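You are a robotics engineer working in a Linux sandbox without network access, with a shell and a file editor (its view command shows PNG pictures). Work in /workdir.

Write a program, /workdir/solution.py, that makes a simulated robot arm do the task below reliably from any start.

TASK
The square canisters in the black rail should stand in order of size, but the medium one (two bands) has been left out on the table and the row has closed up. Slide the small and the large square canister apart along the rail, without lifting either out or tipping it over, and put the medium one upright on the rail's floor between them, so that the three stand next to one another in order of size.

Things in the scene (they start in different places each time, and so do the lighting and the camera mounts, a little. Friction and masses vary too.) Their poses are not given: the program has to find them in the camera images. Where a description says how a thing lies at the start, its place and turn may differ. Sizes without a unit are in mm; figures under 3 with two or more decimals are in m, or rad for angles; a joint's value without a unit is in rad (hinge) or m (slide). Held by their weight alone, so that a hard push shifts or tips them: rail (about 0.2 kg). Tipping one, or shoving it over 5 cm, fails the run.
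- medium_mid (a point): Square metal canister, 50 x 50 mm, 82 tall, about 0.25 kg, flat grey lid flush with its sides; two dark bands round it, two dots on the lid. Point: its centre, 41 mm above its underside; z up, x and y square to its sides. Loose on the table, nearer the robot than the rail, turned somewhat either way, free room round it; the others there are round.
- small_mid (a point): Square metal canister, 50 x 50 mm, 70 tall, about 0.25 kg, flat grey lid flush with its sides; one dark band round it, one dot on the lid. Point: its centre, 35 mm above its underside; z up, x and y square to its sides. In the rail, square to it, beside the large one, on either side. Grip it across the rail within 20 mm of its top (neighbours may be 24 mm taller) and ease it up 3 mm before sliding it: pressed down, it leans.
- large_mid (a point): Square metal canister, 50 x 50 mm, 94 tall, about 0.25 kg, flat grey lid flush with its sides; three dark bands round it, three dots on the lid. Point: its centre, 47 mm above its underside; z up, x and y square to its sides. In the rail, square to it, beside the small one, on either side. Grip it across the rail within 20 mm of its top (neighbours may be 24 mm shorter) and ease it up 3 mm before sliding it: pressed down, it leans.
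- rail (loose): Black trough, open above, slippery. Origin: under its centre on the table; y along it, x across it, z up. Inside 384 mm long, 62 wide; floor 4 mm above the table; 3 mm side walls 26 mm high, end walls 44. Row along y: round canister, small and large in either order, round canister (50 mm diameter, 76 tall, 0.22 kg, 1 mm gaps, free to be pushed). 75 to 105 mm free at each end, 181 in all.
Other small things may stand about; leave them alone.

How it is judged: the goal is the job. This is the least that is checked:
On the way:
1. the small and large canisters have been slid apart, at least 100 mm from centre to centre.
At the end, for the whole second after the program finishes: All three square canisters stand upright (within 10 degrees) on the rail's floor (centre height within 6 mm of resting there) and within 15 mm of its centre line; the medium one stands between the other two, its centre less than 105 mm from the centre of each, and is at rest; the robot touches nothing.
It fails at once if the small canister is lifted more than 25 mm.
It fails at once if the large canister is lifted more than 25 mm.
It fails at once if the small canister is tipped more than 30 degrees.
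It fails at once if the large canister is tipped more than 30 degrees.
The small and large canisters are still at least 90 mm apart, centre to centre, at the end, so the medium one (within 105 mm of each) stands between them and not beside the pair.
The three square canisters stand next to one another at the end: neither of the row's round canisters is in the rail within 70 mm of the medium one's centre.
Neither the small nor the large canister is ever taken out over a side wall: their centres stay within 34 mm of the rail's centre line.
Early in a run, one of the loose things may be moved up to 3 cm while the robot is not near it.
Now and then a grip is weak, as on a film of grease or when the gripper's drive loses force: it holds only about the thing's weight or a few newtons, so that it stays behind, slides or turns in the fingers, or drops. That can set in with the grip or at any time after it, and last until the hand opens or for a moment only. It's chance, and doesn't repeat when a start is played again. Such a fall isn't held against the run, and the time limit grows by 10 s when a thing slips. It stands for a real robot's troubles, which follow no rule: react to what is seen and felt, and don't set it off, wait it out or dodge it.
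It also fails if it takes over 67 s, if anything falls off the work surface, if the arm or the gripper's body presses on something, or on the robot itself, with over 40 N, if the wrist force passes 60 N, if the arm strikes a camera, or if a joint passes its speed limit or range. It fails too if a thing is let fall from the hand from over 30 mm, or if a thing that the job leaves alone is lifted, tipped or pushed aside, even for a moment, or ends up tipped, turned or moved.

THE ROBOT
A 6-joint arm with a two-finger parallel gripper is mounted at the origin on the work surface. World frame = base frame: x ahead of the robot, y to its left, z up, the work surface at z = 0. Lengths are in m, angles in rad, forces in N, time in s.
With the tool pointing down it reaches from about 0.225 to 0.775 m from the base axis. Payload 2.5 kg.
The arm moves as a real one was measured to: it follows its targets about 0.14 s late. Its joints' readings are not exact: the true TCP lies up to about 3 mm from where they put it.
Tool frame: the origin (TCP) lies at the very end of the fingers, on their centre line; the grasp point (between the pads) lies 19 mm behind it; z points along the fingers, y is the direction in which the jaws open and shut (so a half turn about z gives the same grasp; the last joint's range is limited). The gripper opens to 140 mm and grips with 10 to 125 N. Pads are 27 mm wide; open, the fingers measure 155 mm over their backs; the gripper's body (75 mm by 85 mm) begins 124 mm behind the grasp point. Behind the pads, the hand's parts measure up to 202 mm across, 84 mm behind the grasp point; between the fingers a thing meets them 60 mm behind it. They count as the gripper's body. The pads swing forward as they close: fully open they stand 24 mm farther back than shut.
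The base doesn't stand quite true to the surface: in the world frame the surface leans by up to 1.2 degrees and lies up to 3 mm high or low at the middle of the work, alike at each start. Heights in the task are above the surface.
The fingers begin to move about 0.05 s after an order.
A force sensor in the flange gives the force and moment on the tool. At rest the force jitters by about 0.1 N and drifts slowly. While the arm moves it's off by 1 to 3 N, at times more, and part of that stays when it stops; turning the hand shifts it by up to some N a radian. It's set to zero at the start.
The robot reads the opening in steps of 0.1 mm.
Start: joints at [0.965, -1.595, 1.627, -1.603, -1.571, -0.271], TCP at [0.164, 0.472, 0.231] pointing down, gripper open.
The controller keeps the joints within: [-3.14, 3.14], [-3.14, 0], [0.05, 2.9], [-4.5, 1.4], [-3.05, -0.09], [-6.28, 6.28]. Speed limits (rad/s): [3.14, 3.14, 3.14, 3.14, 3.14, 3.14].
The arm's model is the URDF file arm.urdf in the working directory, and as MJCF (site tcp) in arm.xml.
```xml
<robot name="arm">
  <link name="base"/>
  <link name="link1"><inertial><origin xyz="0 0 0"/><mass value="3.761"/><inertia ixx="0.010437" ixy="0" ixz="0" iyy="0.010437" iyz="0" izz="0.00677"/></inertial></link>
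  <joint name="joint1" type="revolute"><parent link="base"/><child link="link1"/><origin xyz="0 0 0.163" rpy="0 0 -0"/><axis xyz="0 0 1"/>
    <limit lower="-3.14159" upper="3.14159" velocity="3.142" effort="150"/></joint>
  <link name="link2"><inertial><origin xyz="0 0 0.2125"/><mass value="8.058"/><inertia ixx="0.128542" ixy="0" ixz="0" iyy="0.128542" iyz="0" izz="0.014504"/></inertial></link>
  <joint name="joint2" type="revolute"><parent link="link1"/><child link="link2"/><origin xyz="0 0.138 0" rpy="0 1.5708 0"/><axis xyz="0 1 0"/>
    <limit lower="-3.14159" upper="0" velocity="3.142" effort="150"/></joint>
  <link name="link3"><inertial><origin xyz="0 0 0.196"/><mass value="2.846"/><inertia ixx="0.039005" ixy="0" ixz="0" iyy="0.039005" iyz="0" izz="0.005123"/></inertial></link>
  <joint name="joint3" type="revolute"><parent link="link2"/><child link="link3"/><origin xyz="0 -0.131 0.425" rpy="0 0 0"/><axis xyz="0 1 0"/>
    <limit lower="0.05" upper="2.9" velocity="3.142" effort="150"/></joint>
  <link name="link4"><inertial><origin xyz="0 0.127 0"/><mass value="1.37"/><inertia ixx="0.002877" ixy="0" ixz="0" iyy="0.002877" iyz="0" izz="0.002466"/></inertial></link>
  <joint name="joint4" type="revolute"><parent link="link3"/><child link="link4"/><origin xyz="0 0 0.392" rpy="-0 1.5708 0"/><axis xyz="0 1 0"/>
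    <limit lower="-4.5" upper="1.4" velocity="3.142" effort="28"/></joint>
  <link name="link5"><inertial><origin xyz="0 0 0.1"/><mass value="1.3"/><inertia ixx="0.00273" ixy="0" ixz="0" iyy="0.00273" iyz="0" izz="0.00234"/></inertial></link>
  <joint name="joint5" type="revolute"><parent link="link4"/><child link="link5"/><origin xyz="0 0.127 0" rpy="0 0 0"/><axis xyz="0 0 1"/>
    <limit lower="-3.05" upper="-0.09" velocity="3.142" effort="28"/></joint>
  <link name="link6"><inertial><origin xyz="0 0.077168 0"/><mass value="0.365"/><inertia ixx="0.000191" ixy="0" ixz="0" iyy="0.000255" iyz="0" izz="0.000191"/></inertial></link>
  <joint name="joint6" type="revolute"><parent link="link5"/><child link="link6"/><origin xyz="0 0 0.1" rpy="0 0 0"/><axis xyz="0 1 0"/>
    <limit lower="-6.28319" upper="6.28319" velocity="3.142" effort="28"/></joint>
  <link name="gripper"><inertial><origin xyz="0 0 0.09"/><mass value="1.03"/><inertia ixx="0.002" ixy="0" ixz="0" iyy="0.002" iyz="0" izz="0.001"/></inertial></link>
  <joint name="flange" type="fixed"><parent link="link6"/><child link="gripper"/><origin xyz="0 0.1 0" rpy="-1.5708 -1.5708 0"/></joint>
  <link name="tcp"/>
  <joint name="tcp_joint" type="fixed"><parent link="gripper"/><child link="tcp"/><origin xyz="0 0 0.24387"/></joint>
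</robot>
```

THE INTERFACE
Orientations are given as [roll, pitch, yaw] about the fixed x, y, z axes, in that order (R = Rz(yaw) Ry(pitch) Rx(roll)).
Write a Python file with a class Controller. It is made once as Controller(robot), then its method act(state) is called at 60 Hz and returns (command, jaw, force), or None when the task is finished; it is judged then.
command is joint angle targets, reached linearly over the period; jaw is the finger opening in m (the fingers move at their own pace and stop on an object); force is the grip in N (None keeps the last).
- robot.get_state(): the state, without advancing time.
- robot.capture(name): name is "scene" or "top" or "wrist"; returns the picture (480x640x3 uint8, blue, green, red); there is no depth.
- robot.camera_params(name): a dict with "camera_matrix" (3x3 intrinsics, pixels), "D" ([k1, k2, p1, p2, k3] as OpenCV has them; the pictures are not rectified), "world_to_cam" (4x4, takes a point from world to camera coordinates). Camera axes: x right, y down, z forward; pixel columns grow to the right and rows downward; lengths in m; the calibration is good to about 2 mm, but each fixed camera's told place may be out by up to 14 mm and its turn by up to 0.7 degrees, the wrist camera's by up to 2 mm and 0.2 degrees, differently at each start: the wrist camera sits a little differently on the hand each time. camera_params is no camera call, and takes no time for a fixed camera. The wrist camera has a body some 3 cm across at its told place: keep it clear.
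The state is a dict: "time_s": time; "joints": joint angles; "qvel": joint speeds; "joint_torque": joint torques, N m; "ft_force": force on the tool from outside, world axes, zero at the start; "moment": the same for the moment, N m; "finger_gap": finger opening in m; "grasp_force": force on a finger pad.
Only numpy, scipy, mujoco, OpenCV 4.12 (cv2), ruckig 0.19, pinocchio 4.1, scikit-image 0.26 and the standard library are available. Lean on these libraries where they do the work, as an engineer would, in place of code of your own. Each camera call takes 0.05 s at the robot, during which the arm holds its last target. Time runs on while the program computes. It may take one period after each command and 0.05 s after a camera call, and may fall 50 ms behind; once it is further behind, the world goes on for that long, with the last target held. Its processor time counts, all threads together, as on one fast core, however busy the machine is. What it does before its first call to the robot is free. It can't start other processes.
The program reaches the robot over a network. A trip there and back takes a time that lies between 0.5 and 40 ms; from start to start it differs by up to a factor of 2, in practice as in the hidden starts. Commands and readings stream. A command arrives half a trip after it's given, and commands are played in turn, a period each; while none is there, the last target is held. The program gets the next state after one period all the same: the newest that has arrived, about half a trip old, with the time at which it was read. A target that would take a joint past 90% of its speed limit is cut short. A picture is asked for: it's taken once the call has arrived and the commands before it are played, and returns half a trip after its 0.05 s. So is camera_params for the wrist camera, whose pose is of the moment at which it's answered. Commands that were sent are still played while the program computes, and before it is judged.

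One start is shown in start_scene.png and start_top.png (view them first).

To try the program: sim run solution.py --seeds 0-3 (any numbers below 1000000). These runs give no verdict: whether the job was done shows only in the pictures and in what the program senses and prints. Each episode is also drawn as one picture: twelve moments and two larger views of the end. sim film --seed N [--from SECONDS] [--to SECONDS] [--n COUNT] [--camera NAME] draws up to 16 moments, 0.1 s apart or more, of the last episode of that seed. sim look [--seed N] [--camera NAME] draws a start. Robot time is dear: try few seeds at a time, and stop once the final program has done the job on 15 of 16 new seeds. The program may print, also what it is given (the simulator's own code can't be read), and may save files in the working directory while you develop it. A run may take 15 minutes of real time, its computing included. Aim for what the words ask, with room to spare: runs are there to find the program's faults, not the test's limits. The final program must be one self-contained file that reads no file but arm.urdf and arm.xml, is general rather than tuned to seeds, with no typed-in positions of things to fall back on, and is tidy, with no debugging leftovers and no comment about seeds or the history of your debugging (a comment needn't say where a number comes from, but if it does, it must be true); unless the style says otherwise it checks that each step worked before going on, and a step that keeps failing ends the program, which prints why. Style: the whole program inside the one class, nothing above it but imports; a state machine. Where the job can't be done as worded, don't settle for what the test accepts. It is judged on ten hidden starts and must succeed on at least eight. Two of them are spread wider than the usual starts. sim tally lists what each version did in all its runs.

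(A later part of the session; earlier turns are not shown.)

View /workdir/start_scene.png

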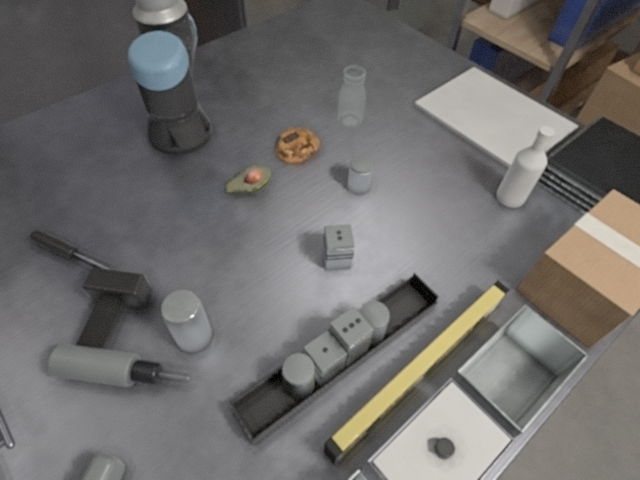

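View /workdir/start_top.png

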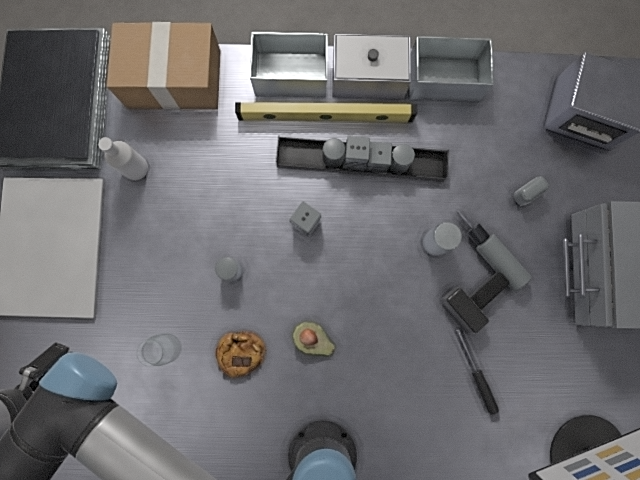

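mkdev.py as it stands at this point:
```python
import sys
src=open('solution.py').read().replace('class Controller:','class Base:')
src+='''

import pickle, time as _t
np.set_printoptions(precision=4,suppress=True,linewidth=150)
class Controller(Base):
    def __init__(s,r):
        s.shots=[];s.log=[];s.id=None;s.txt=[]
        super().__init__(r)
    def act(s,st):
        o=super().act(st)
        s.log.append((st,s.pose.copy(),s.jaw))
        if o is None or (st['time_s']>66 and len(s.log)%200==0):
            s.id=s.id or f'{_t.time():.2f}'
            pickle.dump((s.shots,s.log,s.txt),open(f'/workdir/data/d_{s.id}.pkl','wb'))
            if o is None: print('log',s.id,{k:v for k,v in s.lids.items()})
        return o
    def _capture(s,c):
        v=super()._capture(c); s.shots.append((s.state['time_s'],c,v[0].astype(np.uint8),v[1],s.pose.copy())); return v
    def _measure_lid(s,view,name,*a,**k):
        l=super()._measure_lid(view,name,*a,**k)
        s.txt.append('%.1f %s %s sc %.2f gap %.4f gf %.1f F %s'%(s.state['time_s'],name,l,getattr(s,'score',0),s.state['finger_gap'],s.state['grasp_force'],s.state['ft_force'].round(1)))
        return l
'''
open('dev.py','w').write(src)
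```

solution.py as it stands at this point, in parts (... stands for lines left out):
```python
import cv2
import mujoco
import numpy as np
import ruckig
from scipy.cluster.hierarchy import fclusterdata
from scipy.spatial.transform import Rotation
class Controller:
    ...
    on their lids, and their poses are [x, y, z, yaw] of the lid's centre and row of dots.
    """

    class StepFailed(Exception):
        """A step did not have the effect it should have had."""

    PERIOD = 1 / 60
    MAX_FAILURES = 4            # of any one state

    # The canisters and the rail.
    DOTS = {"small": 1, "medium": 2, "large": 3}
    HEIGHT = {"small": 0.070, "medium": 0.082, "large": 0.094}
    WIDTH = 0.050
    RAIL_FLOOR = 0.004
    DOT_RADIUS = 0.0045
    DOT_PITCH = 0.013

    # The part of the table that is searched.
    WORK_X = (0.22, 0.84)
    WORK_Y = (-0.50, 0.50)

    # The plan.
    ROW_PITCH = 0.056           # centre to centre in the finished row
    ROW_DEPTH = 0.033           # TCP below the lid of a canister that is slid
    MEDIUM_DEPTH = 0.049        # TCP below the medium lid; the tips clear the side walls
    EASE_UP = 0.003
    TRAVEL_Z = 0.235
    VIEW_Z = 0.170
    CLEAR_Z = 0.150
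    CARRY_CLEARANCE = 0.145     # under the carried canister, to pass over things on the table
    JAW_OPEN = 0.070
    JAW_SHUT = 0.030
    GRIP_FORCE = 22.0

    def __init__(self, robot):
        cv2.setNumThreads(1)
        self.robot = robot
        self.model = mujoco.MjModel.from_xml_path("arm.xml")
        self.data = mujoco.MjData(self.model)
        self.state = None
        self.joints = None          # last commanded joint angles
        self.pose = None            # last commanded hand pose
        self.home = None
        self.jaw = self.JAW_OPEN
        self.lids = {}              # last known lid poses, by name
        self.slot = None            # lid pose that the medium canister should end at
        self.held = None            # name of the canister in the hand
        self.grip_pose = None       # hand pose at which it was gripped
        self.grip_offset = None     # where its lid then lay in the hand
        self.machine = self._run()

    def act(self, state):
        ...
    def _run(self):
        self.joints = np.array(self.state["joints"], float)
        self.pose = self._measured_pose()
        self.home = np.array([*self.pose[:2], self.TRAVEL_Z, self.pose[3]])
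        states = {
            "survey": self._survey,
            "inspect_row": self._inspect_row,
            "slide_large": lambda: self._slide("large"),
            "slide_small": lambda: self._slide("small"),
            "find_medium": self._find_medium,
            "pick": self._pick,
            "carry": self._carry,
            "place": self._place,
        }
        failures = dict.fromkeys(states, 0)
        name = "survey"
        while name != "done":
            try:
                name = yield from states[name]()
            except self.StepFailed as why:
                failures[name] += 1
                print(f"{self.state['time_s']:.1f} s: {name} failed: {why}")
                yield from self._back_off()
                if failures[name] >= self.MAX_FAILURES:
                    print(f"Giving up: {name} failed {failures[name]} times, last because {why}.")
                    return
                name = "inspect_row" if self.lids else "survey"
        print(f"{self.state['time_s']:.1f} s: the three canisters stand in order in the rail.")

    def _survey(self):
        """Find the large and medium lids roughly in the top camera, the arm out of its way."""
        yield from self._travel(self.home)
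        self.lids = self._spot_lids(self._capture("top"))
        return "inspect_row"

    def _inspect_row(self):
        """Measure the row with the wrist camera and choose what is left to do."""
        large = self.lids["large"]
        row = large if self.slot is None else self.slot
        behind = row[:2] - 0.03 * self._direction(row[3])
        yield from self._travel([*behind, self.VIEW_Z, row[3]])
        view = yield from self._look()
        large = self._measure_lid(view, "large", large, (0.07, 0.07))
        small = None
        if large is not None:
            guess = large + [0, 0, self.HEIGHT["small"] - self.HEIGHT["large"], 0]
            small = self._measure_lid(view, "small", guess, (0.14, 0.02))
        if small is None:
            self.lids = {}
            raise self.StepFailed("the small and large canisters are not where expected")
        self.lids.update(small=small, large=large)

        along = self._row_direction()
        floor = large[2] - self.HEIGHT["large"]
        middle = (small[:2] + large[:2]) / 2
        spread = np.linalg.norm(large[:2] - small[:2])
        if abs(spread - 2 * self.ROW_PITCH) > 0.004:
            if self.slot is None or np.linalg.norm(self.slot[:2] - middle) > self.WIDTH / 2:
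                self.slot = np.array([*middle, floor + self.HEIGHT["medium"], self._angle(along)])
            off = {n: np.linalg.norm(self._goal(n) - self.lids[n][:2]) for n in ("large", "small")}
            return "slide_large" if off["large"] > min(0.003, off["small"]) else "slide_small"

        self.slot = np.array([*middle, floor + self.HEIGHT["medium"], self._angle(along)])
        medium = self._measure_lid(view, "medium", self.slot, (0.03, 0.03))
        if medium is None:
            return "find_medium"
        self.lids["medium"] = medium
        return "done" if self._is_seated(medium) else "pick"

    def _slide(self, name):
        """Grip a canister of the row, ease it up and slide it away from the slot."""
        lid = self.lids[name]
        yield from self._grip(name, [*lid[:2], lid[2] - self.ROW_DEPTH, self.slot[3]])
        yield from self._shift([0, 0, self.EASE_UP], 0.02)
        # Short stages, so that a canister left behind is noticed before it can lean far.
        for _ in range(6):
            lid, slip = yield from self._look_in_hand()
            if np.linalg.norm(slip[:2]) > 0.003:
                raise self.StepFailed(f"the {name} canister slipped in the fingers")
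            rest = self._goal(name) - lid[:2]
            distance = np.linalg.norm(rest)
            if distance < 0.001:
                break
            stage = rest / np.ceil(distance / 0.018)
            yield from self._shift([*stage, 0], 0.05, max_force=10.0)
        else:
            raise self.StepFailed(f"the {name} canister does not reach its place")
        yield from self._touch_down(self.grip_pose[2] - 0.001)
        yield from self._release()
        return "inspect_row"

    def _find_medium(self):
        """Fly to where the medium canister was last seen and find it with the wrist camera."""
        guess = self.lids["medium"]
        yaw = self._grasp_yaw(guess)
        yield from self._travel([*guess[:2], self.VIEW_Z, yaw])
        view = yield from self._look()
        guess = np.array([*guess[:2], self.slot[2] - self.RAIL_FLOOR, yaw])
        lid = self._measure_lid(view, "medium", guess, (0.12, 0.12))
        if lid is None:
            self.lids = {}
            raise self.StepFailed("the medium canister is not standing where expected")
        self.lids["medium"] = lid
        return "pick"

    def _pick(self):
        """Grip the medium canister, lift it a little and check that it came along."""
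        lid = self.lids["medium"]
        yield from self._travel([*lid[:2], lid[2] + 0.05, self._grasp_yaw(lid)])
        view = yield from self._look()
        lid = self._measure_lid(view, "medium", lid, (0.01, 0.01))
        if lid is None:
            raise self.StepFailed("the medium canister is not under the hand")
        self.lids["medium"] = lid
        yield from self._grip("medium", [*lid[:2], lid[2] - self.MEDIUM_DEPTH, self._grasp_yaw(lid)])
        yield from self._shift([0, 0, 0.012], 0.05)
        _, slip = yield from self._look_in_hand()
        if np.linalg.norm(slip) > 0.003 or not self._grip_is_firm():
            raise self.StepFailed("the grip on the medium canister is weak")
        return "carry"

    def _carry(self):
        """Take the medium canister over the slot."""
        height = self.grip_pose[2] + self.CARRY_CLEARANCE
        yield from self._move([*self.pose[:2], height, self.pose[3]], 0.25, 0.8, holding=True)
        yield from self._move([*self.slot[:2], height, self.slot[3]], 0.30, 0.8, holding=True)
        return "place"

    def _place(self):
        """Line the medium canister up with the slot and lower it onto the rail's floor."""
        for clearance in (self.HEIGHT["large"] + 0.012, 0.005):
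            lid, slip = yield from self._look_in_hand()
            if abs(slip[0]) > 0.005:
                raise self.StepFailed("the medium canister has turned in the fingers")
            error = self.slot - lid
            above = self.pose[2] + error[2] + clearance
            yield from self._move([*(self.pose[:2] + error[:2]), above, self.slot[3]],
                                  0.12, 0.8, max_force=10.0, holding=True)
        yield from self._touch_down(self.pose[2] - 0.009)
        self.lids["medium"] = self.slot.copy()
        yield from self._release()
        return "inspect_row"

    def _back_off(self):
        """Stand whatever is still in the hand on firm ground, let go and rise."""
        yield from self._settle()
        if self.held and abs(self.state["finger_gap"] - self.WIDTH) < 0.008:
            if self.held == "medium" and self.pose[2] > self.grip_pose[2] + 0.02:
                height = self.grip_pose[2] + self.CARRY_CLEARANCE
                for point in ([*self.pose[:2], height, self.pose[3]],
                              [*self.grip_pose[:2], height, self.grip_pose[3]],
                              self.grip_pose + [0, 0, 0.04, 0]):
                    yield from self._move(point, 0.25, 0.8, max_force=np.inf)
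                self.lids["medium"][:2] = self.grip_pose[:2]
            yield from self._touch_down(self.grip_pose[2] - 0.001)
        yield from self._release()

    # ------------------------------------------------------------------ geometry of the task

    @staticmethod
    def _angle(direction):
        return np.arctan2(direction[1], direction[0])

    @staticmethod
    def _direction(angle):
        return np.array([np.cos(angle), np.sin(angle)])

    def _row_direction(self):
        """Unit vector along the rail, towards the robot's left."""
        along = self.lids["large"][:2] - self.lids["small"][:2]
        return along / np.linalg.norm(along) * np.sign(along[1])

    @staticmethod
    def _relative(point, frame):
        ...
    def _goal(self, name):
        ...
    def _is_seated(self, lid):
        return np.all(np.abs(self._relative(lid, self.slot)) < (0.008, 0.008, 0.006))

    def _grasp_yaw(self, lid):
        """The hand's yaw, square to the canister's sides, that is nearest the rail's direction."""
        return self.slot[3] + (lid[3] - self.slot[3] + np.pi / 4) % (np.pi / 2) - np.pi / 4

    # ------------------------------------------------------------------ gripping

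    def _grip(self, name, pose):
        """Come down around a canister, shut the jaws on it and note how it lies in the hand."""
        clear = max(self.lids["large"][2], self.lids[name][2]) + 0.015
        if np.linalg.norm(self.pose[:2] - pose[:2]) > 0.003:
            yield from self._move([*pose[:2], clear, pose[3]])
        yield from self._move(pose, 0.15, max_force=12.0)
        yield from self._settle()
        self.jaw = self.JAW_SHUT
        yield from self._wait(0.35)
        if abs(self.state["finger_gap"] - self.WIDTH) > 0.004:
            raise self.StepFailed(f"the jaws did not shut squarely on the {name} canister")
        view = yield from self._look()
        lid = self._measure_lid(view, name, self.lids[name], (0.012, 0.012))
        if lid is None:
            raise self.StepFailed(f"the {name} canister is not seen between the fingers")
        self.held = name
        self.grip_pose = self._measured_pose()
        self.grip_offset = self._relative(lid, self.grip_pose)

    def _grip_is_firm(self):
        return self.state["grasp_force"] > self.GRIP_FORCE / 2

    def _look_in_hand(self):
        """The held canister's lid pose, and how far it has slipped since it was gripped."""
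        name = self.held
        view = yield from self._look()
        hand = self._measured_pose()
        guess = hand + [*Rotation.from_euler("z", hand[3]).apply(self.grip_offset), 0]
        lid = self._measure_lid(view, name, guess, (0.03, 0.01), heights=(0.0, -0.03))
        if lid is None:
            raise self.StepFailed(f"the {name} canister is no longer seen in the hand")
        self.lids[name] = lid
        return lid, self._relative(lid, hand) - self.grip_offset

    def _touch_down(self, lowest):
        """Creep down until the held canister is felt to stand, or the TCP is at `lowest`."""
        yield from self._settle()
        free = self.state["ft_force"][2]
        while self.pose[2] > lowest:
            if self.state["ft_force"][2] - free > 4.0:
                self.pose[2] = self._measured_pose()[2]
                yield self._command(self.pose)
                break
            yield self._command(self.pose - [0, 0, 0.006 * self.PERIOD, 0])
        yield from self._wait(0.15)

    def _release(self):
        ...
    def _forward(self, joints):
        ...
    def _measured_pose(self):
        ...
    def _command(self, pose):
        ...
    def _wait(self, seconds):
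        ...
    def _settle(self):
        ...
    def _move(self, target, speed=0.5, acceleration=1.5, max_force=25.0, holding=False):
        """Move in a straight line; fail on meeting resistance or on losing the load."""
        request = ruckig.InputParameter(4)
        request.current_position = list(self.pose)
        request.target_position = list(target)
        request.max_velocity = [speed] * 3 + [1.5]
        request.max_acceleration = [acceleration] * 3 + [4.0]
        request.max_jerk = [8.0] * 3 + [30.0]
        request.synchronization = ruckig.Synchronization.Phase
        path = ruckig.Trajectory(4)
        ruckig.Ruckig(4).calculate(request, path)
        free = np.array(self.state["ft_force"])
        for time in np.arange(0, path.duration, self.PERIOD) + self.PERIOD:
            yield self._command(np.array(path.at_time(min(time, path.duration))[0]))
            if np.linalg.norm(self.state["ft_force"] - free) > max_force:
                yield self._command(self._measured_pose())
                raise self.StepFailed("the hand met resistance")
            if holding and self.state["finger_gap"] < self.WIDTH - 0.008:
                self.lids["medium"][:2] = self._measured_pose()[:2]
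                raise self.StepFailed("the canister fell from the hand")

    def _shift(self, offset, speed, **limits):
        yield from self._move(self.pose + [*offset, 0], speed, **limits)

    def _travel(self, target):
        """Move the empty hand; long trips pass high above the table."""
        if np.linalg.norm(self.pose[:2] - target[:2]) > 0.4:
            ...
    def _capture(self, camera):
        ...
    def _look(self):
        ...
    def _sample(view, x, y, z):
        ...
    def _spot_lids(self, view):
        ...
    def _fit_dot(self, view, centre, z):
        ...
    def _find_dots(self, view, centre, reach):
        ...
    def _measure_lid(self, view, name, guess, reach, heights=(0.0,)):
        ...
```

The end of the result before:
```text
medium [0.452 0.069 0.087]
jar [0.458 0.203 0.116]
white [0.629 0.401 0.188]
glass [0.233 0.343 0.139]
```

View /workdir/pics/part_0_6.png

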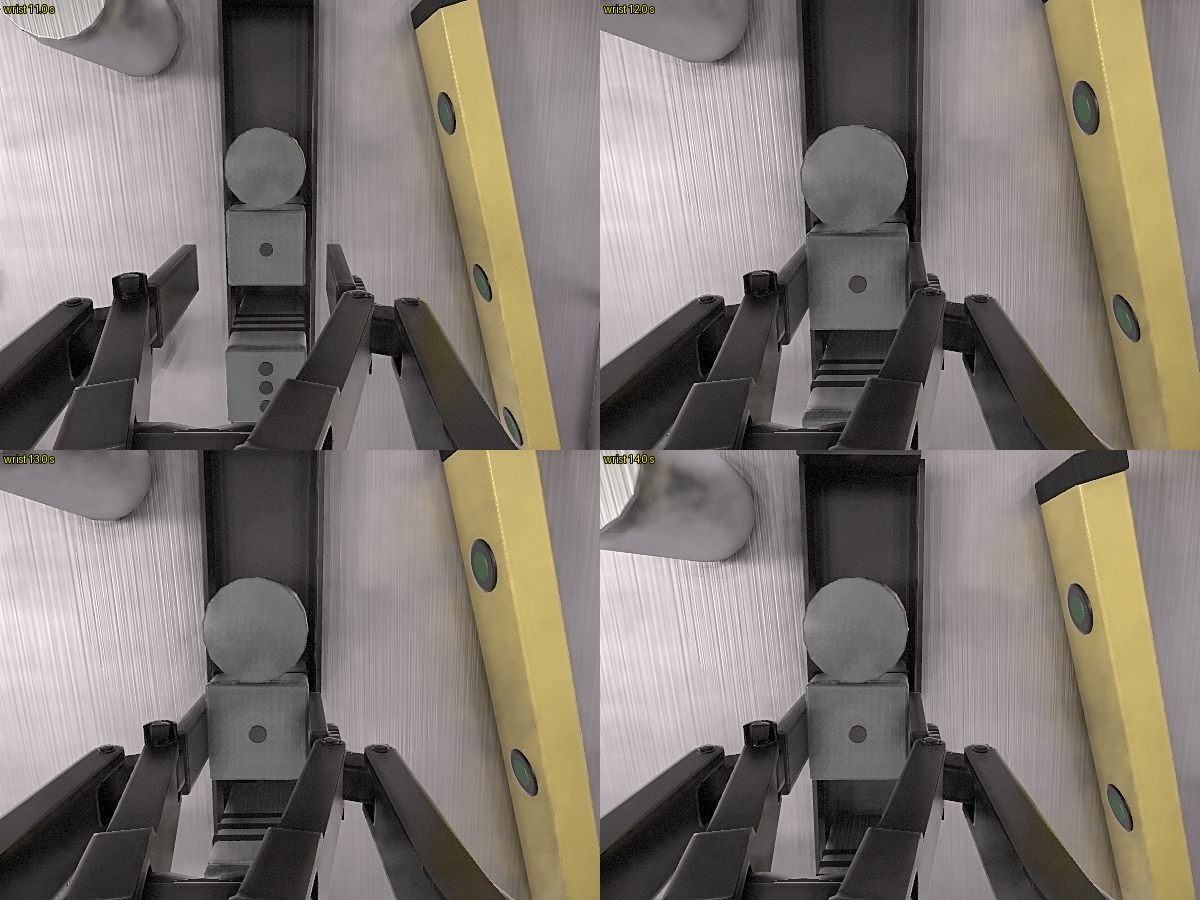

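```bash
cd /workdir; python - <<'E'
s=open('solution.py').read()
def rep(a,b):
    global s
    assert s.count(a)==1,a
    s=s.replace(a,b)
def between(a,b,new):
    global s
    i=s.index(a); j=s.index(b,i) if b else len(s)
    s=s[:i]+new+s[j:]
between('    # The plan.','    def __init__','''    # The plan.
    ROW_PITCH = 0.056           # centre to centre in the finished row
    ROW_DEPTH = 0.022           # TCP below the lid of a canister that is slid
    MEDIUM_DEPTH = 0.045        # TCP below the medium lid; the tips clear the side walls
    EASE_UP = 0.003
    TRAVEL_Z = 0.235            # TCP height for long trips
    VIEW_Z = 0.170              # TCP height for looking at the table
    CLEAR_Z = 0.150             # TCP height after letting go
    CARRY_LIFT = 0.140          # takes the medium canister over the other things on the table
    JAW_OPEN = 0.065            # narrow, since other things may stand close by
    JAW_SHUT = 0.030
    GRIP_FORCE = 22.0

''')
rep('    MAX_FAILURES = 4            # of any one state\n','    MAX_FAILURES = 4            # of any one state\n    MAX_STEPS = 40              # states entered in all\n')
rep('''        self.grip_offset = None     # where its lid then lay in the hand
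''','''        self.grip_offset = None     # where its lid then lay in the hand
        self.slip = None            # how far the lid was last seen from there
''')
between('            "place": self._place','    def _survey','''            "place": self._place,
            "verify": self._verify,
        }
        failures = dict.fromkeys(states, 0)
        name = "survey"
        for _ in range(self.MAX_STEPS):
            try:
                name = yield from states[name]()
            except self.StepFailed as why:
                failures[name] += 1
                print(f"{self.state['time_s']:.1f} s: {name} failed: {why}.")
                yield from self._back_off()
                if failures[name] >= self.MAX_FAILURES:
                    print(f"Giving up: {name} failed {failures[name]} times, last because {why}.")
                    return
                name = "inspect_row" if self.lids else "survey"
            if name == "done":
                print(f"{self.state['time_s']:.1f} s: the three canisters stand in order in the rail.")
                return
        yield from self._back_off()
        print("Giving up: the canisters do not stay where they are put.")

''')
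between('    def _inspect_row','    # ------------------------------------------------------------------ geometry','''    def _inspect_row(self):
        """Measure the row with the wrist camera and choose what is left to do."""
        medium = yield from self._look_at_row()
        if medium is not None:
            self.lids["medium"] = medium
            return "verify" if self._is_seated(medium) else "pick"
        if self._gap_is_open():
            return "find_medium"
        large, small = (np.linalg.norm(self._goal(name) - self.lids[name][:2])
                        for name in ("large", "small"))
        return "slide_large" if large > min(small, 0.003) else "slide_small"

    def _slide(self, name):
        """Grip a canister of the row, ease it up and slide it to its place beside the slot."""
        lid, goal = self.lids[name], self._goal(name)
        yield from self._grip(name, [*lid[:2], lid[2] - self.ROW_DEPTH, self.slot[3]])
        yield from self._shift([0, 0, self.EASE_UP], 0.02)
        # Short stages, so that a canister left behind is noticed before it can lean far.
        for _ in range(6):
            lid = yield from self._look_in_hand()
            if np.linalg.norm(self.slip[:2]) > 0.003 or not self._grip_is_firm():
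                raise self.StepFailed(f"the {name} canister slips in the fingers")
            rest = goal - lid[:2]
            distance = np.linalg.norm(rest)
            if distance < 0.001:
                yield from self._touch_down(self.grip_pose[2] - 0.001)
                yield from self._release()
                return "inspect_row"
            stage = rest / np.ceil(distance / 0.017)
            yield from self._shift([*stage, 0], 0.05, max_force=10.0)
        raise self.StepFailed(f"the {name} canister does not reach its place")

    def _find_medium(self):
        """Fly to where the medium canister was last seen and find it with the wrist camera."""
        last = self.lids["medium"]
        guess = np.array([*last[:2], self.slot[2] - self.RAIL_FLOOR, self._grasp_yaw(last)])
        yield from self._travel([*guess[:2], self.VIEW_Z, guess[3]])
        view = yield from self._look()
        lid = self._measure_lid(view, "medium", guess, (0.12, 0.12))
        if lid is None:
            self.lids = {}
            raise self.StepFailed("the medium canister is not standing where expected")
        self.lids["medium"] = lid
        return "pick"

    def _pick(self):
        """Grip the medium canister, lift it a little and check that it came along."""
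        lid = self.lids["medium"]
        yield from self._travel([*lid[:2], self.CLEAR_Z, self._grasp_yaw(lid)])
        view = yield from self._look()
        lid = self._measure_lid(view, "medium", lid, (0.035, 0.035))
        if lid is None:
            raise self.StepFailed("the medium canister is not under the hand")
        self.lids["medium"] = lid
        yield from self._grip("medium", [*lid[:2], lid[2] - self.MEDIUM_DEPTH, self._grasp_yaw(lid)])
        yield from self._shift([0, 0, 0.012], 0.05)
        yield from self._look_in_hand()
        if np.linalg.norm(self.slip) > 0.004 or not self._grip_is_firm():
            raise self.StepFailed("the medium canister slips in the fingers")
        return "carry"

    def _carry(self):
        """Take the medium canister over the slot."""
        height = self.grip_pose[2] + self.CARRY_LIFT
        yield from self._move([*self.pose[:2], height, self.pose[3]], 0.25, 0.8, holding=True)
        if not self._grip_is_firm():
            raise self.StepFailed("the grip on the medium canister has weakened")
        offset = Rotation.from_euler("z", self.slot[3]).apply(self.grip_offset)
        yield from self._move([*(self.slot[:2] - offset[:2]), height, self.slot[3]],
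                              0.30, 0.8, holding=True)
        return "place"

    def _place(self):
        """Check that the medium canister is lined up with the slot and lower it into the rail."""
        view = yield from self._look()
        lid = self._measure_held(view)
        if abs(self.slip[0]) > 0.005:
            raise self.StepFailed("the medium canister has turned in the fingers")
        # The held canister hides the neighbour behind it, but not the one ahead.
        ahead = max(("small", "large"), key=lambda name: self._relative(self.lids[name], self.slot)[0])
        if self._measure_lid(view, ahead, self.lids[ahead], (0.004, 0.004)) is None:
            raise self.StepFailed("the row is no longer where it was")
        seated = self.pose + [*(self.slot - lid)[:3], 0]
        if np.linalg.norm(seated[:2] - self.pose[:2]) > 0.001:
            yield from self._move([*seated[:2], *self.pose[2:]], holding=True)
        yield from self._move(seated + [0, 0, 0.005, 0], 0.12, 0.8, max_force=10.0, holding=True)
        yield from self._touch_down(seated[2] - 0.004)
        self.lids["medium"] = self.slot.copy()
        yield from self._release()
        return "verify"

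    def _verify(self):
        """With the hand clear, check that the three canisters stand next to one another."""
        medium = yield from self._look_at_row()
        if medium is None or not self._is_seated(medium):
            raise self.StepFailed("the medium canister does not stand on the floor of the gap")
        self.lids["medium"] = medium
        if self._spread() > 2 * self.ROW_PITCH + 0.016:
            raise self.StepFailed("the row has come apart")
        return "done"

    def _back_off(self):
        """Stand whatever is still in the hand on firm ground, let go and rise."""
        yield from self._settle()
        if self.held and self._jaws_are_empty():
            self.lids[self.held][:2] = self.pose[:2]
        elif self.held:
            if self.held == "medium":
                yield from self._take_back()
            yield from self._touch_down(self.grip_pose[2] - 0.001)
        yield from self._release()

    def _take_back(self):
        """Bring the medium canister to just above the spot that it was taken from."""
        above = self.grip_pose + [0, 0, self.CARRY_LIFT, 0]
        low = self.grip_pose + [0, 0, 0.012 - self.slip[2], 0]
        route = [low] if low[2] < self.pose[2] else []
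        if np.linalg.norm(self.pose[:2] - above[:2]) > 0.001:
            route = [[*self.pose[:2], above[2], self.pose[3]], above, low]
        for point in route:
            yield from self._move(point, 0.2, 0.8, max_force=np.inf)
        self.lids["medium"][:2] = above[:2]

''')
between('    def _row_direction','    @staticmethod\n    def _relative','')
between('    def _goal','    # ------------------------------------------------------------------ gripping','''    def _spread(self):
        return np.linalg.norm(self.lids["large"][:2] - self.lids["small"][:2])

    def _gap_is_open(self):
        return abs(self._spread() - 2 * self.ROW_PITCH) < 0.004

    def _update_slot(self):
        """Put the slot midway between the small and large canisters.

        While the gap is being opened the slot stays where it is, unless the row has been moved.
        """
        small, large = self.lids["small"], self.lids["large"]
        if self.slot is not None and not self._gap_is_open():
            a, b = self._relative(small, self.slot), self._relative(large, self.slot)
            if a[0] * b[0] < 0 and min(abs(a[1]), abs(b[1])) < 0.003:
                return
        height = large[2] - self.HEIGHT["large"] + self.HEIGHT["medium"]
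        self.slot = np.array([*(small[:2] + large[:2]) / 2, height, self._angle(large - small) % np.pi])

    def _goal(self, name):
        """Where the small or large canister should stand, beside the slot."""
        side = np.sign(self._relative(self.lids[name], self.slot)[0])
        return self.slot[:2] + side * self.ROW_PITCH * self._direction(self.slot[3])

    def _is_seated(self, lid):
        return np.all(np.abs(self._relative(lid, self.slot)) < (0.009, 0.009, 0.008))

    def _grasp_yaw(self, lid):
        """The hand's yaw for the medium canister: jaws across the rail, unless that is in the way."""
        along, across, _ = np.abs(self._relative(lid, self.slot))
        wanted = self.slot[3]
        if along < 0.18 and 0.04 < across < 0.08:
            wanted -= np.copysign(np.pi / 2, wanted - np.pi / 2)
        return wanted + (lid[3] - wanted + np.pi / 4) % (np.pi / 2) - np.pi / 4

''')
rep('''        if np.linalg.norm(self.pose[:2] - pose[:2]) > 0.003:''','''        if np.linalg.norm(self.pose[:2] - pose[:2]) > 0.003 or abs(self.pose[3] - pose[3]) > 0.1:''')
rep('''[2]) + 0.015''','''[2]) + 0.03''')
between('        self.grip_offset = self._relative','    def _touch_down','''        self.grip_offset = self._relative(lid, self.grip_pose)
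        self.slip = np.zeros(3)

    def _grip_is_firm(self):
        return self.state["grasp_force"] > 0.6 * self.GRIP_FORCE

    def _jaws_are_empty(self):
        return self.state["finger_gap"] < self.WIDTH - 0.008

''')
between('            if holding and','    def _shift','''            if holding and self._jaws_are_empty():
                raise self.StepFailed("the canister fell from the hand")

''')
rep('''    @staticmethod
    def _sample''','''    def _look_at_row(self):
        """Measure the small and large lids; return the medium one's if it is between them."""
        large = self.lids["large"]
        row = large if self.slot is None else self.slot
        yield from self._travel([*(row[:2] - 0.045 * self._direction(row[3])), self.VIEW_Z, row[3]])
        view = yield from self._look()
        large = self._measure_lid(view, "large", large, (0.07, 0.07))
        if large is None:
            self.lids = {}
            raise self.StepFailed("the large canister is not where expected")
        self.lids["large"] = large
        guess = large + [0, 0, self.HEIGHT["small"] - self.HEIGHT["large"], 0]
        small = self._measure_lid(view, "small", guess, (0.15, 0.03))
        if small is None:
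            self.slot = None
            raise self.StepFailed("the small canister is not seen beside the large one")
        self.lids["small"] = small
        self._update_slot()
        return self._measure_lid(view, "medium", self.slot, (0.03, 0.03))

    def _look_in_hand(self):
        view = yield from self._look()
        return self._measure_held(view)

    def _measure_held(self, view):
        """The held canister's lid pose; also notes how far it has slipped in the hand."""
        hand = self._measured_pose()
        guess = hand + [*Rotation.from_euler("z", hand[3]).apply(self.grip_offset), 0]
        lid = self._measure_lid(view, self.held, guess, (0.03, 0.01), heights=(0.0, -0.03))
        if lid is None:
            raise self.StepFailed(f"the {self.held} canister is no longer seen in the hand")
        self.lids[self.held] = lid
        self.slip = self._relative(lid, hand) - self.grip_offset
        return lid

    @staticmethod
    def _sample''')
rep('''return "verify" if self._is_seated(medium) else "pick"
        if self._gap_is_open():
            return "find_medium"
''','''if self._spread() < self.MAX_SPREAD:
                return "verify" if self._is_seated(medium) else "pick"
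        if self._gap_is_open():
            return "find_medium"
''')
rep('2 * self.ROW_PITCH + 0.016','self.MAX_SPREAD')
rep('    ROW_DEPTH =','    MAX_SPREAD = 0.126          # small to large, beyond which the row is closed up again\n    ROW_DEPTH =')
open('solution.py','w').write(s)
E
cat solution.py
python mkdev.py
cat > mkfault.py <<'E'
s=open('dev.py').read().replace('class Controller(Base)','class Dev(Base)')
s+='''
class Controller(Dev):
    """Injects one fault per run to exercise the recovery paths."""
    def __init__(s,r):
        super().__init__(r); s.mode=None; s.fired=None; s.t0=None; s.fake=False
        for k in range(100):
            try: os.mkdir(f'/workdir/data/lock{k}'); s.mode=MODES[k%len(MODES)]; break
            except FileExistsError: pass
        print('mode',s.mode)
    def _grip_is_firm(s):
        if s.mode=='weaklift' and s.held=='medium' and s.pose[2]>.15 and not s.fired: s.fired=-9; return False
        return super()._grip_is_firm()
    def _measure_held(s,v):
        l=super()._measure_held(v)
        if s.mode=='turned' and s.held=='medium' and s.pose[2]>.15 and not s.fired: s.fired=-9; s.slip[0]=.01
        return l
    def act(s,st):
        o=super().act(st)
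        if o is None: return o
        t=st['time_s']
        if s.held=='medium' and not s.fired:
            d=np.linalg.norm(s.pose[:2]-s.slot[:2]); d0=np.linalg.norm(s.grip_pose[:2]-s.slot[:2])
            if {'early':d<d0-.03,'near':d<.06,'slot':d<.004 and s.pose[2]<.15,'lift':s.pose[2]>.12}.get(s.mode): s.fired=t; print('drop',t,s.pose)
        if s.fired and t<s.fired+.15: return o[0],.054,o[2]
        return o
import os,sys
MODES=%r
'''%__import__('sys').argv[1:]
open('fault.py','w').write(s)
E
rm -rf data/lock*; python mkfault.py early slot turned weaklift; sim run fault.py --seeds 12-15
```

```text
import cv2
import mujoco
import numpy as np
import ruckig
from scipy.cluster.hierarchy import fclusterdata
from scipy.spatial.transform import Rotation


class Controller:
    """Opens a gap between the small and large canisters and stands the medium one in it.

    A state machine: each state is a generator that yields one arm command per control
    period and returns the name of the next state. A state whose check fails raises
    StepFailed; the hand then backs off, looks again and retries.

    Hand poses are [x, y, z, yaw] of the TCP pointing down. Canisters are known by the dots
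    on their lids, and their poses are [x, y, z, yaw] of the lid's centre and row of dots.
    """

    class StepFailed(Exception):
        """A step did not have the effect it should have had."""

    PERIOD = 1 / 60
    MAX_FAILURES = 4            # of any one state
    MAX_STEPS = 40              # states entered in all

    # The canisters and the rail.
    DOTS = {"small": 1, "medium": 2, "large": 3}
    HEIGHT = {"small": 0.070, "medium": 0.082, "large": 0.094}
    WIDTH = 0.050
    RAIL_FLOOR = 0.004
    DOT_RADIUS = 0.0045
    DOT_PITCH = 0.013

    # The part of the table that is searched.
    WORK_X = (0.22, 0.84)
    WORK_Y = (-0.50, 0.50)

    # The plan.
    ROW_PITCH = 0.056           # centre to centre in the finished row
    MAX_SPREAD = 0.126          # small to large, beyond which the row is closed up again
    ROW_DEPTH = 0.022           # TCP below the lid of a canister that is slid
    MEDIUM_DEPTH = 0.045        # TCP below the medium lid; the tips clear the side walls
    EASE_UP = 0.003
    TRAVEL_Z = 0.235            # TCP height for long trips
    VIEW_Z = 0.170              # TCP height for looking at the table
    CLEAR_Z = 0.150             # TCP height after letting go
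    CARRY_LIFT = 0.140          # takes the medium canister over the other things on the table
    JAW_OPEN = 0.065            # narrow, since other things may stand close by
    JAW_SHUT = 0.030
    GRIP_FORCE = 22.0

    def __init__(self, robot):
        cv2.setNumThreads(1)
        self.robot = robot
        self.model = mujoco.MjModel.from_xml_path("arm.xml")
        self.data = mujoco.MjData(self.model)
        self.state = None
        self.joints = None          # last commanded joint angles
        self.pose = None            # last commanded hand pose
        self.home = None
        self.jaw = self.JAW_OPEN
        self.lids = {}              # last known lid poses, by name
        self.slot = None            # lid pose that the medium canister should end at
        self.held = None            # name of the canister in the hand
        self.grip_pose = None       # hand pose at which it was gripped
        self.grip_offset = None     # where its lid then lay in the hand
        self.slip = None            # how far the lid was last seen from there
        self.machine = self._run()

    def act(self, state):
        self.state = state
        return next(self.machine, None)

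    # ------------------------------------------------------------------ state machine

    def _run(self):
        self.joints = np.array(self.state["joints"], float)
        self.pose = self._measured_pose()
        self.home = np.array([*self.pose[:2], self.TRAVEL_Z, self.pose[3]])
        states = {
            "survey": self._survey,
            "inspect_row": self._inspect_row,
            "slide_large": lambda: self._slide("large"),
            "slide_small": lambda: self._slide("small"),
            "find_medium": self._find_medium,
            "pick": self._pick,
            "carry": self._carry,
            "place": self._place,
            "verify": self._verify,
        }
        failures = dict.fromkeys(states, 0)
        name = "survey"
        for _ in range(self.MAX_STEPS):
            try:
                name = yield from states[name]()
            except self.StepFailed as why:
                failures[name] += 1
                print(f"{self.state['time_s']:.1f} s: {name} failed: {why}.")
                yield from self._back_off()
                if failures[name] >= self.MAX_FAILURES:
                    print(f"Giving up: {name} failed {failures[name]} times, last because {why}.")
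                    return
                name = "inspect_row" if self.lids else "survey"
            if name == "done":
                print(f"{self.state['time_s']:.1f} s: the three canisters stand in order in the rail.")
                return
        yield from self._back_off()
        print("Giving up: the canisters do not stay where they are put.")

    def _survey(self):
        """Find the large and medium lids roughly in the top camera, the arm out of its way."""
        yield from self._travel(self.home)
        self.lids = self._spot_lids(self._capture("top"))
        return "inspect_row"

    def _inspect_row(self):
        """Measure the row with the wrist camera and choose what is left to do."""
        medium = yield from self._look_at_row()
        if medium is not None:
            self.lids["medium"] = medium
            if self._spread() < self.MAX_SPREAD:
                return "verify" if self._is_seated(medium) else "pick"
        if self._gap_is_open():
            return "find_medium"
        large, small = (np.linalg.norm(self._goal(name) - self.lids[name][:2])
                        for name in ("large", "small"))
        return "slide_large" if large > min(small, 0.003) else "slide_small"

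    def _slide(self, name):
        """Grip a canister of the row, ease it up and slide it to its place beside the slot."""
        lid, goal = self.lids[name], self._goal(name)
        yield from self._grip(name, [*lid[:2], lid[2] - self.ROW_DEPTH, self.slot[3]])
        yield from self._shift([0, 0, self.EASE_UP], 0.02)
        # Short stages, so that a canister left behind is noticed before it can lean far.
        for _ in range(6):
            lid = yield from self._look_in_hand()
            if np.linalg.norm(self.slip[:2]) > 0.003 or not self._grip_is_firm():
                raise self.StepFailed(f"the {name} canister slips in the fingers")
            rest = goal - lid[:2]
            distance = np.linalg.norm(rest)
            if distance < 0.001:
                yield from self._touch_down(self.grip_pose[2] - 0.001)
                yield from self._release()
                return "inspect_row"
            stage = rest / np.ceil(distance / 0.017)
            yield from self._shift([*stage, 0], 0.05, max_force=10.0)
        raise self.StepFailed(f"the {name} canister does not reach its place")

    def _find_medium(self):
        """Fly to where the medium canister was last seen and find it with the wrist camera."""
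        last = self.lids["medium"]
        guess = np.array([*last[:2], self.slot[2] - self.RAIL_FLOOR, self._grasp_yaw(last)])
        yield from self._travel([*guess[:2], self.VIEW_Z, guess[3]])
        view = yield from self._look()
        lid = self._measure_lid(view, "medium", guess, (0.12, 0.12))
        if lid is None:
            self.lids = {}
            raise self.StepFailed("the medium canister is not standing where expected")
        self.lids["medium"] = lid
        return "pick"

    def _pick(self):
        """Grip the medium canister, lift it a little and check that it came along."""
        lid = self.lids["medium"]
        yield from self._travel([*lid[:2], self.CLEAR_Z, self._grasp_yaw(lid)])
        view = yield from self._look()
        lid = self._measure_lid(view, "medium", lid, (0.035, 0.035))
        if lid is None:
            raise self.StepFailed("the medium canister is not under the hand")
        self.lids["medium"] = lid
        yield from self._grip("medium", [*lid[:2], lid[2] - self.MEDIUM_DEPTH, self._grasp_yaw(lid)])
        yield from self._shift([0, 0, 0.012], 0.05)
        yield from self._look_in_hand()
        if np.linalg.norm(self.slip) > 0.004 or not self._grip_is_firm():
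            raise self.StepFailed("the medium canister slips in the fingers")
        return "carry"

    def _carry(self):
        """Take the medium canister over the slot."""
        height = self.grip_pose[2] + self.CARRY_LIFT
        yield from self._move([*self.pose[:2], height, self.pose[3]], 0.25, 0.8, holding=True)
        if not self._grip_is_firm():
            raise self.StepFailed("the grip on the medium canister has weakened")
        offset = Rotation.from_euler("z", self.slot[3]).apply(self.grip_offset)
        yield from self._move([*(self.slot[:2] - offset[:2]), height, self.slot[3]],
                              0.30, 0.8, holding=True)
        return "place"

    def _place(self):
        """Check that the medium canister is lined up with the slot and lower it into the rail."""
        view = yield from self._look()
        lid = self._measure_held(view)
        if abs(self.slip[0]) > 0.005:
            raise self.StepFailed("the medium canister has turned in the fingers")
        # The held canister hides the neighbour behind it, but not the one ahead.
        ahead = max(("small", "large"), key=lambda name: self._relative(self.lids[name], self.slot)[0])
        if self._measure_lid(view, ahead, self.lids[ahead], (0.004, 0.004)) is None:
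            raise self.StepFailed("the row is no longer where it was")
        seated = self.pose + [*(self.slot - lid)[:3], 0]
        if np.linalg.norm(seated[:2] - self.pose[:2]) > 0.001:
            yield from self._move([*seated[:2], *self.pose[2:]], holding=True)
        yield from self._move(seated + [0, 0, 0.005, 0], 0.12, 0.8, max_force=10.0, holding=True)
        yield from self._touch_down(seated[2] - 0.004)
        self.lids["medium"] = self.slot.copy()
        yield from self._release()
        return "verify"

    def _verify(self):
        """With the hand clear, check that the three canisters stand next to one another."""
        medium = yield from self._look_at_row()
        if medium is None or not self._is_seated(medium):
            raise self.StepFailed("the medium canister does not stand on the floor of the gap")
        self.lids["medium"] = medium
        if self._spread() > self.MAX_SPREAD:
            raise self.StepFailed("the row has come apart")
        return "done"

    def _back_off(self):
        """Stand whatever is still in the hand on firm ground, let go and rise."""
        yield from self._settle()
        if self.held and self._jaws_are_empty():
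            self.lids[self.held][:2] = self.pose[:2]
        elif self.held:
            if self.held == "medium":
                yield from self._take_back()
            yield from self._touch_down(self.grip_pose[2] - 0.001)
        yield from self._release()

    def _take_back(self):
        """Bring the medium canister to just above the spot that it was taken from."""
        above = self.grip_pose + [0, 0, self.CARRY_LIFT, 0]
        low = self.grip_pose + [0, 0, 0.012 - self.slip[2], 0]
        route = [low] if low[2] < self.pose[2] else []
        if np.linalg.norm(self.pose[:2] - above[:2]) > 0.001:
            route = [[*self.pose[:2], above[2], self.pose[3]], above, low]
        for point in route:
            yield from self._move(point, 0.2, 0.8, max_force=np.inf)
        self.lids["medium"][:2] = above[:2]

    # ------------------------------------------------------------------ geometry of the task

    @staticmethod
    def _angle(direction):
        return np.arctan2(direction[1], direction[0])

    @staticmethod
    def _direction(angle):
        return np.array([np.cos(angle), np.sin(angle)])

    @staticmethod
    def _relative(point, frame):
        """A point's position in the axes of an [x, y, z, yaw] frame."""
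        return Rotation.from_euler("z", -frame[3]).apply(point[:3] - frame[:3])

    def _spread(self):
        return np.linalg.norm(self.lids["large"][:2] - self.lids["small"][:2])

    def _gap_is_open(self):
        return abs(self._spread() - 2 * self.ROW_PITCH) < 0.004

    def _update_slot(self):
        """Put the slot midway between the small and large canisters.

        While the gap is being opened the slot stays where it is, unless the row has been moved.
        """
        small, large = self.lids["small"], self.lids["large"]
        if self.slot is not None and not self._gap_is_open():
            a, b = self._relative(small, self.slot), self._relative(large, self.slot)
            if a[0] * b[0] < 0 and min(abs(a[1]), abs(b[1])) < 0.003:
                return
        height = large[2] - self.HEIGHT["large"] + self.HEIGHT["medium"]
        self.slot = np.array([*(small[:2] + large[:2]) / 2, height, self._angle(large - small) % np.pi])

    def _goal(self, name):
        """Where the small or large canister should stand, beside the slot."""
        side = np.sign(self._relative(self.lids[name], self.slot)[0])
        return self.slot[:2] + side * self.ROW_PITCH * self._direction(self.slot[3])

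    def _is_seated(self, lid):
        return np.all(np.abs(self._relative(lid, self.slot)) < (0.009, 0.009, 0.008))

    def _grasp_yaw(self, lid):
        """The hand's yaw for the medium canister: jaws across the rail, unless that is in the way."""
        along, across, _ = np.abs(self._relative(lid, self.slot))
        wanted = self.slot[3]
        if along < 0.18 and 0.04 < across < 0.08:
            wanted -= np.copysign(np.pi / 2, wanted - np.pi / 2)
        return wanted + (lid[3] - wanted + np.pi / 4) % (np.pi / 2) - np.pi / 4

    # ------------------------------------------------------------------ gripping

    def _grip(self, name, pose):
        """Come down around a canister, shut the jaws on it and note how it lies in the hand."""
        clear = max(self.lids["large"][2], self.lids[name][2]) + 0.03
        if np.linalg.norm(self.pose[:2] - pose[:2]) > 0.003 or abs(self.pose[3] - pose[3]) > 0.1:
            yield from self._move([*pose[:2], clear, pose[3]])
        yield from self._move(pose, 0.15, max_force=12.0)
        yield from self._settle()
        self.jaw = self.JAW_SHUT
        yield from self._wait(0.35)
        if abs(self.state["finger_gap"] - self.WIDTH) > 0.004:
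            raise self.StepFailed(f"the jaws did not shut squarely on the {name} canister")
        view = yield from self._look()
        lid = self._measure_lid(view, name, self.lids[name], (0.012, 0.012))
        if lid is None:
            raise self.StepFailed(f"the {name} canister is not seen between the fingers")
        self.held = name
        self.grip_pose = self._measured_pose()
        self.grip_offset = self._relative(lid, self.grip_pose)
        self.slip = np.zeros(3)

    def _grip_is_firm(self):
        return self.state["grasp_force"] > 0.6 * self.GRIP_FORCE

    def _jaws_are_empty(self):
        return self.state["finger_gap"] < self.WIDTH - 0.008

    def _touch_down(self, lowest):
        """Creep down until the held canister is felt to stand, or the TCP is at `lowest`."""
        yield from self._settle()
        free = self.state["ft_force"][2]
        while self.pose[2] > lowest:
            if self.state["ft_force"][2] - free > 4.0:
                self.pose[2] = self._measured_pose()[2]
                yield self._command(self.pose)
                break
            yield self._command(self.pose - [0, 0, 0.006 * self.PERIOD, 0])
        yield from self._wait(0.15)

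    def _release(self):
        """Open the jaws and rise until the fingertips are clear of the row."""
        self.jaw, self.held = self.JAW_OPEN, None
        yield from self._wait(0.3)
        yield from self._move([*self.pose[:2], max(self.pose[2], self.CLEAR_Z), self.pose[3]],
                              0.4, max_force=np.inf)

    # ------------------------------------------------------------------ motion

    def _forward(self, joints):
        self.data.qpos[:] = joints
        mujoco.mj_kinematics(self.model, self.data)
        mujoco.mj_comPos(self.model, self.data)
        return self.data.site_xpos[0].copy(), self.data.site_xmat[0].reshape(3, 3).copy()

    def _measured_pose(self):
        position, axes = self._forward(self.state["joints"])
        yaw = self._angle(axes[:, 0])
        return np.array([*position, (yaw + np.pi / 2) % (2 * np.pi) - np.pi / 2])

    def _command(self, pose):
        """The command that puts the hand at a pose close to the last one."""
        axes = Rotation.from_euler("xyz", [np.pi, 0, pose[3]]).as_matrix()
        jacobian = np.zeros((6, 6))
        for _ in range(2):
            position, current = self._forward(self.joints)
            mujoco.mj_jacSite(self.model, self.data, jacobian[:3], jacobian[3:], 0)
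            error = np.r_[pose[:3] - position, Rotation.from_matrix(axes @ current.T).as_rotvec()]
            damped = jacobian @ jacobian.T + 1e-5 * np.eye(6)
            self.joints = self.joints + jacobian.T @ np.linalg.solve(damped, error)
        self.pose = np.array(pose, float)
        return self.joints, self.jaw, self.GRIP_FORCE

    def _wait(self, seconds):
        for _ in range(round(seconds / self.PERIOD)):
            yield self._command(self.pose)

    def _settle(self):
        """Wait for the arm to catch up with its target."""
        for _ in range(40):
            yield self._command(self.pose)
            lag = np.linalg.norm(self._measured_pose()[:3] - self.pose[:3])
            if lag < 0.0007 and np.abs(self.state["qvel"]).max() < 0.01:
                return

    def _move(self, target, speed=0.5, acceleration=1.5, max_force=25.0, holding=False):
        """Move in a straight line; fail on meeting resistance or on losing the load."""
        request = ruckig.InputParameter(4)
        request.current_position = list(self.pose)
        request.target_position = list(target)
        request.max_velocity = [speed] * 3 + [1.5]
        request.max_acceleration = [acceleration] * 3 + [4.0]
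        request.max_jerk = [8.0] * 3 + [30.0]
        request.synchronization = ruckig.Synchronization.Phase
        path = ruckig.Trajectory(4)
        ruckig.Ruckig(4).calculate(request, path)
        free = np.array(self.state["ft_force"])
        for time in np.arange(0, path.duration, self.PERIOD) + self.PERIOD:
            yield self._command(np.array(path.at_time(min(time, path.duration))[0]))
            if np.linalg.norm(self.state["ft_force"] - free) > max_force:
                yield self._command(self._measured_pose())
                raise self.StepFailed("the hand met resistance")
            if holding and self._jaws_are_empty():
                raise self.StepFailed("the canister fell from the hand")

    def _shift(self, offset, speed, **limits):
        yield from self._move(self.pose + [*offset, 0], speed, **limits)

    def _travel(self, target):
        """Move the empty hand; long trips pass high above the table."""
        if np.linalg.norm(self.pose[:2] - target[:2]) > 0.4:
            yield from self._move([*self.pose[:2], self.TRAVEL_Z, self.pose[3]])
            yield from self._move([*target[:2], self.TRAVEL_Z, target[3]])
        elif np.linalg.norm(self.pose[:2] - target[:2]) > 0.12:
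            yield from self._move([*self.pose[:2], max(self.pose[2], target[2]), self.pose[3]])
        yield from self._move(target)

    # ------------------------------------------------------------------ vision

    def _capture(self, camera):
        """A grey picture and the camera's parameters."""
        grey = cv2.cvtColor(self.robot.capture(camera), cv2.COLOR_BGR2GRAY)
        return grey.astype(np.float32), self.robot.camera_params(camera)

    def _look(self):
        yield from self._settle()
        return self._capture("wrist")

    def _look_at_row(self):
        """Measure the small and large lids; return the medium one's if it is between them."""
        large = self.lids["large"]
        row = large if self.slot is None else self.slot
        yield from self._travel([*(row[:2] - 0.045 * self._direction(row[3])), self.VIEW_Z, row[3]])
        view = yield from self._look()
        large = self._measure_lid(view, "large", large, (0.07, 0.07))
        if large is None:
            self.lids = {}
            raise self.StepFailed("the large canister is not where expected")
        self.lids["large"] = large
        guess = large + [0, 0, self.HEIGHT["small"] - self.HEIGHT["large"], 0]
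        small = self._measure_lid(view, "small", guess, (0.15, 0.03))
        if small is None:
            self.slot = None
            raise self.StepFailed("the small canister is not seen beside the large one")
        self.lids["small"] = small
        self._update_slot()
        return self._measure_lid(view, "medium", self.slot, (0.03, 0.03))

    def _look_in_hand(self):
        view = yield from self._look()
        return self._measure_held(view)

    def _measure_held(self, view):
        """The held canister's lid pose; also notes how far it has slipped in the hand."""
        hand = self._measured_pose()
        guess = hand + [*Rotation.from_euler("z", hand[3]).apply(self.grip_offset), 0]
        lid = self._measure_lid(view, self.held, guess, (0.03, 0.01), heights=(0.0, -0.03))
        if lid is None:
            raise self.StepFailed(f"the {self.held} canister is no longer seen in the hand")
        self.lids[self.held] = lid
        self.slip = self._relative(lid, hand) - self.grip_offset
        return lid

    @staticmethod
    def _sample(view, x, y, z):
        """The picture's brightness at a grid of points on the level plane at height z."""
        grey, camera = view
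        pose, matrix = np.asarray(camera["world_to_cam"]), np.asarray(camera["camera_matrix"])
        k1, k2, p1, p2, k3 = camera["D"]
        u, v, w = (row[0] * x + row[1] * y + (row[2] * z + row[3]) for row in pose[:3])
        u, v = u / w, v / w
        r2 = u * u + v * v
        radial = 1 + r2 * (k1 + r2 * (k2 + r2 * k3))
        column = matrix[0, 0] * (u * radial + 2 * p1 * u * v + p2 * (r2 + 2 * u * u)) + matrix[0, 2]
        line = matrix[1, 1] * (v * radial + 2 * p2 * u * v + p1 * (r2 + 2 * v * v)) + matrix[1, 2]
        return cv2.remap(grey, column.astype(np.float32), line.astype(np.float32), cv2.INTER_CUBIC)

    def _spot_lids(self, view):
        """Rough poses of the large and medium lids in the top picture, by template matching."""
        step, patch = 0.0015, 0.018
        x, y = np.meshgrid(np.arange(*self.WORK_X, step), np.arange(*self.WORK_Y, step))
        plane = np.maximum(self._sample(view, x, y, self.HEIGHT["large"]), 1.0)
        u, v = np.meshgrid(*[np.linspace(-patch, patch, 2 * round(patch / step) + 1)] * 2)
        mask = np.hypot(u, v) <= patch
        weights = (mask / mask.sum()).astype(np.float32)
        mean = cv2.filter2D(plane, -1, weights)
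        deviation = np.sqrt(np.maximum(cv2.filter2D(plane * plane, -1, weights) - mean * mean, 0))
        yaws = np.radians(np.arange(0, 180, 12))
        lids = {}
        for name in ("large", "medium"):
            places = (np.arange(self.DOTS[name]) - (self.DOTS[name] - 1) / 2) * self.DOT_PITCH
            matches = []
            for yaw in yaws:
                dots = sum(np.clip((self.DOT_RADIUS - np.hypot(u - a, v - b)) / (2 * step) + 0.5, 0, 1)
                           for a, b in np.outer(places, self._direction(yaw)))
                spread = dots[mask].std()
                kernel = (weights * (dots[mask].mean() - dots) / spread).astype(np.float32)
                matches.append(cv2.filter2D(plane, -1, kernel))
            # A normalised correlation, except that faint patterns score low.
            score = np.max(matches, axis=0) / np.maximum(deviation, 0.2 * spread * mean)
            for other in lids.values():
                score[np.hypot(x - other[0], y - other[1]) < 0.7 * self.WIDTH] = 0
            best = np.unravel_index(score.argmax(), score.shape)
            if score[best] < 0.8:
                raise self.StepFailed(f"the top camera does not show the {name} canister standing")
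            yaw = yaws[np.argmax([match[best] for match in matches])]
            lids[name] = np.array([x[best], y[best], self.HEIGHT[name], yaw])
        return lids

    def _fit_dot(self, view, centre, z):
        """The centre of the circle that fits a dot's outline, or None if it is not round."""
        angles = np.linspace(0, 2 * np.pi, 40, endpoint=False)
        circle = np.c_[np.cos(angles), np.sin(angles), np.ones_like(angles)]
        radii = np.linspace(0.5, 1.5, 44) * self.DOT_RADIUS
        for _ in range(3):
            rays = self._sample(view, centre[0] + np.outer(circle[:, 0], radii),
                                centre[1] + np.outer(circle[:, 1], radii), z)
            rise = np.diff(rays, axis=1)
            weight = np.maximum(rise - 0.4 * rise.max(axis=1, keepdims=True), 1e-9)
            outline = weight @ (radii[1:] + radii[:-1]) / 2 / weight.sum(axis=1)
            fit = np.linalg.lstsq(circle, outline, rcond=None)[0]
            centre = centre + fit[:2]
        return centre if np.std(circle @ fit - outline) < 0.00036 else None

    def _find_dots(self, view, centre, reach):
        """Centres of the dark dots around a point, on the level plane through it."""
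        step = 0.0008
        span = np.arange(-reach, reach, step)
        x, y = np.meshgrid(centre[0] + span, centre[1] + span)
        plane = self._sample(view, x, y, centre[2])
        # Only the gradient's direction counts, so shadows and highlights matter little.
        dx, dy = cv2.Sobel(plane, -1, 1, 0), cv2.Sobel(plane, -1, 0, 1)
        length = np.hypot(dx, dy) + 6.0
        u, v = np.meshgrid(*[np.arange(-8, 9) * step] * 2)
        radius = np.hypot(u, v) + 1e-9
        ring = np.exp(-((radius - self.DOT_RADIUS) / step) ** 2)
        ring /= ring.sum() * radius
        score = cv2.filter2D(dx / length, -1, ring * u) + cv2.filter2D(dy / length, -1, ring * v)
        peaks = (score > 0.5) & (score == cv2.dilate(score, np.ones((9, 9))))
        dots = (self._fit_dot(view, point, centre[2]) for point in np.c_[x[peaks], y[peaks]])
        return np.array([dot for dot in dots if dot is not None])

    def _measure_lid(self, view, name, guess, reach, heights=(0.0,)):
        """A lid's pose from a wrist picture, within `reach` (along, across) of a guess, or None.

        `heights` are tried in turn, relative to the guess. The spacing of the dots then gives
        the true height; a lid with one dot keeps the guessed height and yaw.
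        """
        view = cv2.GaussianBlur(view[0], (0, 0), 0.8), view[1]
        eye = np.linalg.inv(view[1]["world_to_cam"])[:3, 3]
        for z in guess[2] + np.array(heights):
            dots = self._find_dots(view, [*guess[:2], z], np.hypot(*reach) + self.WIDTH / 2)
            labels = (fclusterdata(dots, 1.4 * self.DOT_PITCH, "distance") if len(dots) > 1
                      else np.ones(len(dots)))
            for label in np.unique(labels):
                group = dots[labels == label]
                if len(group) != self.DOTS[name]:
                    continue
                lid = np.array([*group.mean(axis=0), z, guess[3]])
                if len(group) > 1:
                    span = max((a - b for a in group for b in group), key=np.linalg.norm)
                    scale = self.DOT_PITCH * (len(group) - 1) / np.linalg.norm(span)
                    lid = np.array([*(eye + scale * (lid[:3] - eye)), self._angle(span) % np.pi])
                if np.all(np.abs(self._relative(lid, guess)) < (*reach, 0.1)):
                    return lid
        return None
Traceback (most recent call last):
  File "/workdir/mkfault.py", line 2, in <module>
    s+='''
       ~~~
TypeError: must be real number, not list
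sim: FileNotFoundError: [Errno 2] No such file or directory: 'fault.py'
```

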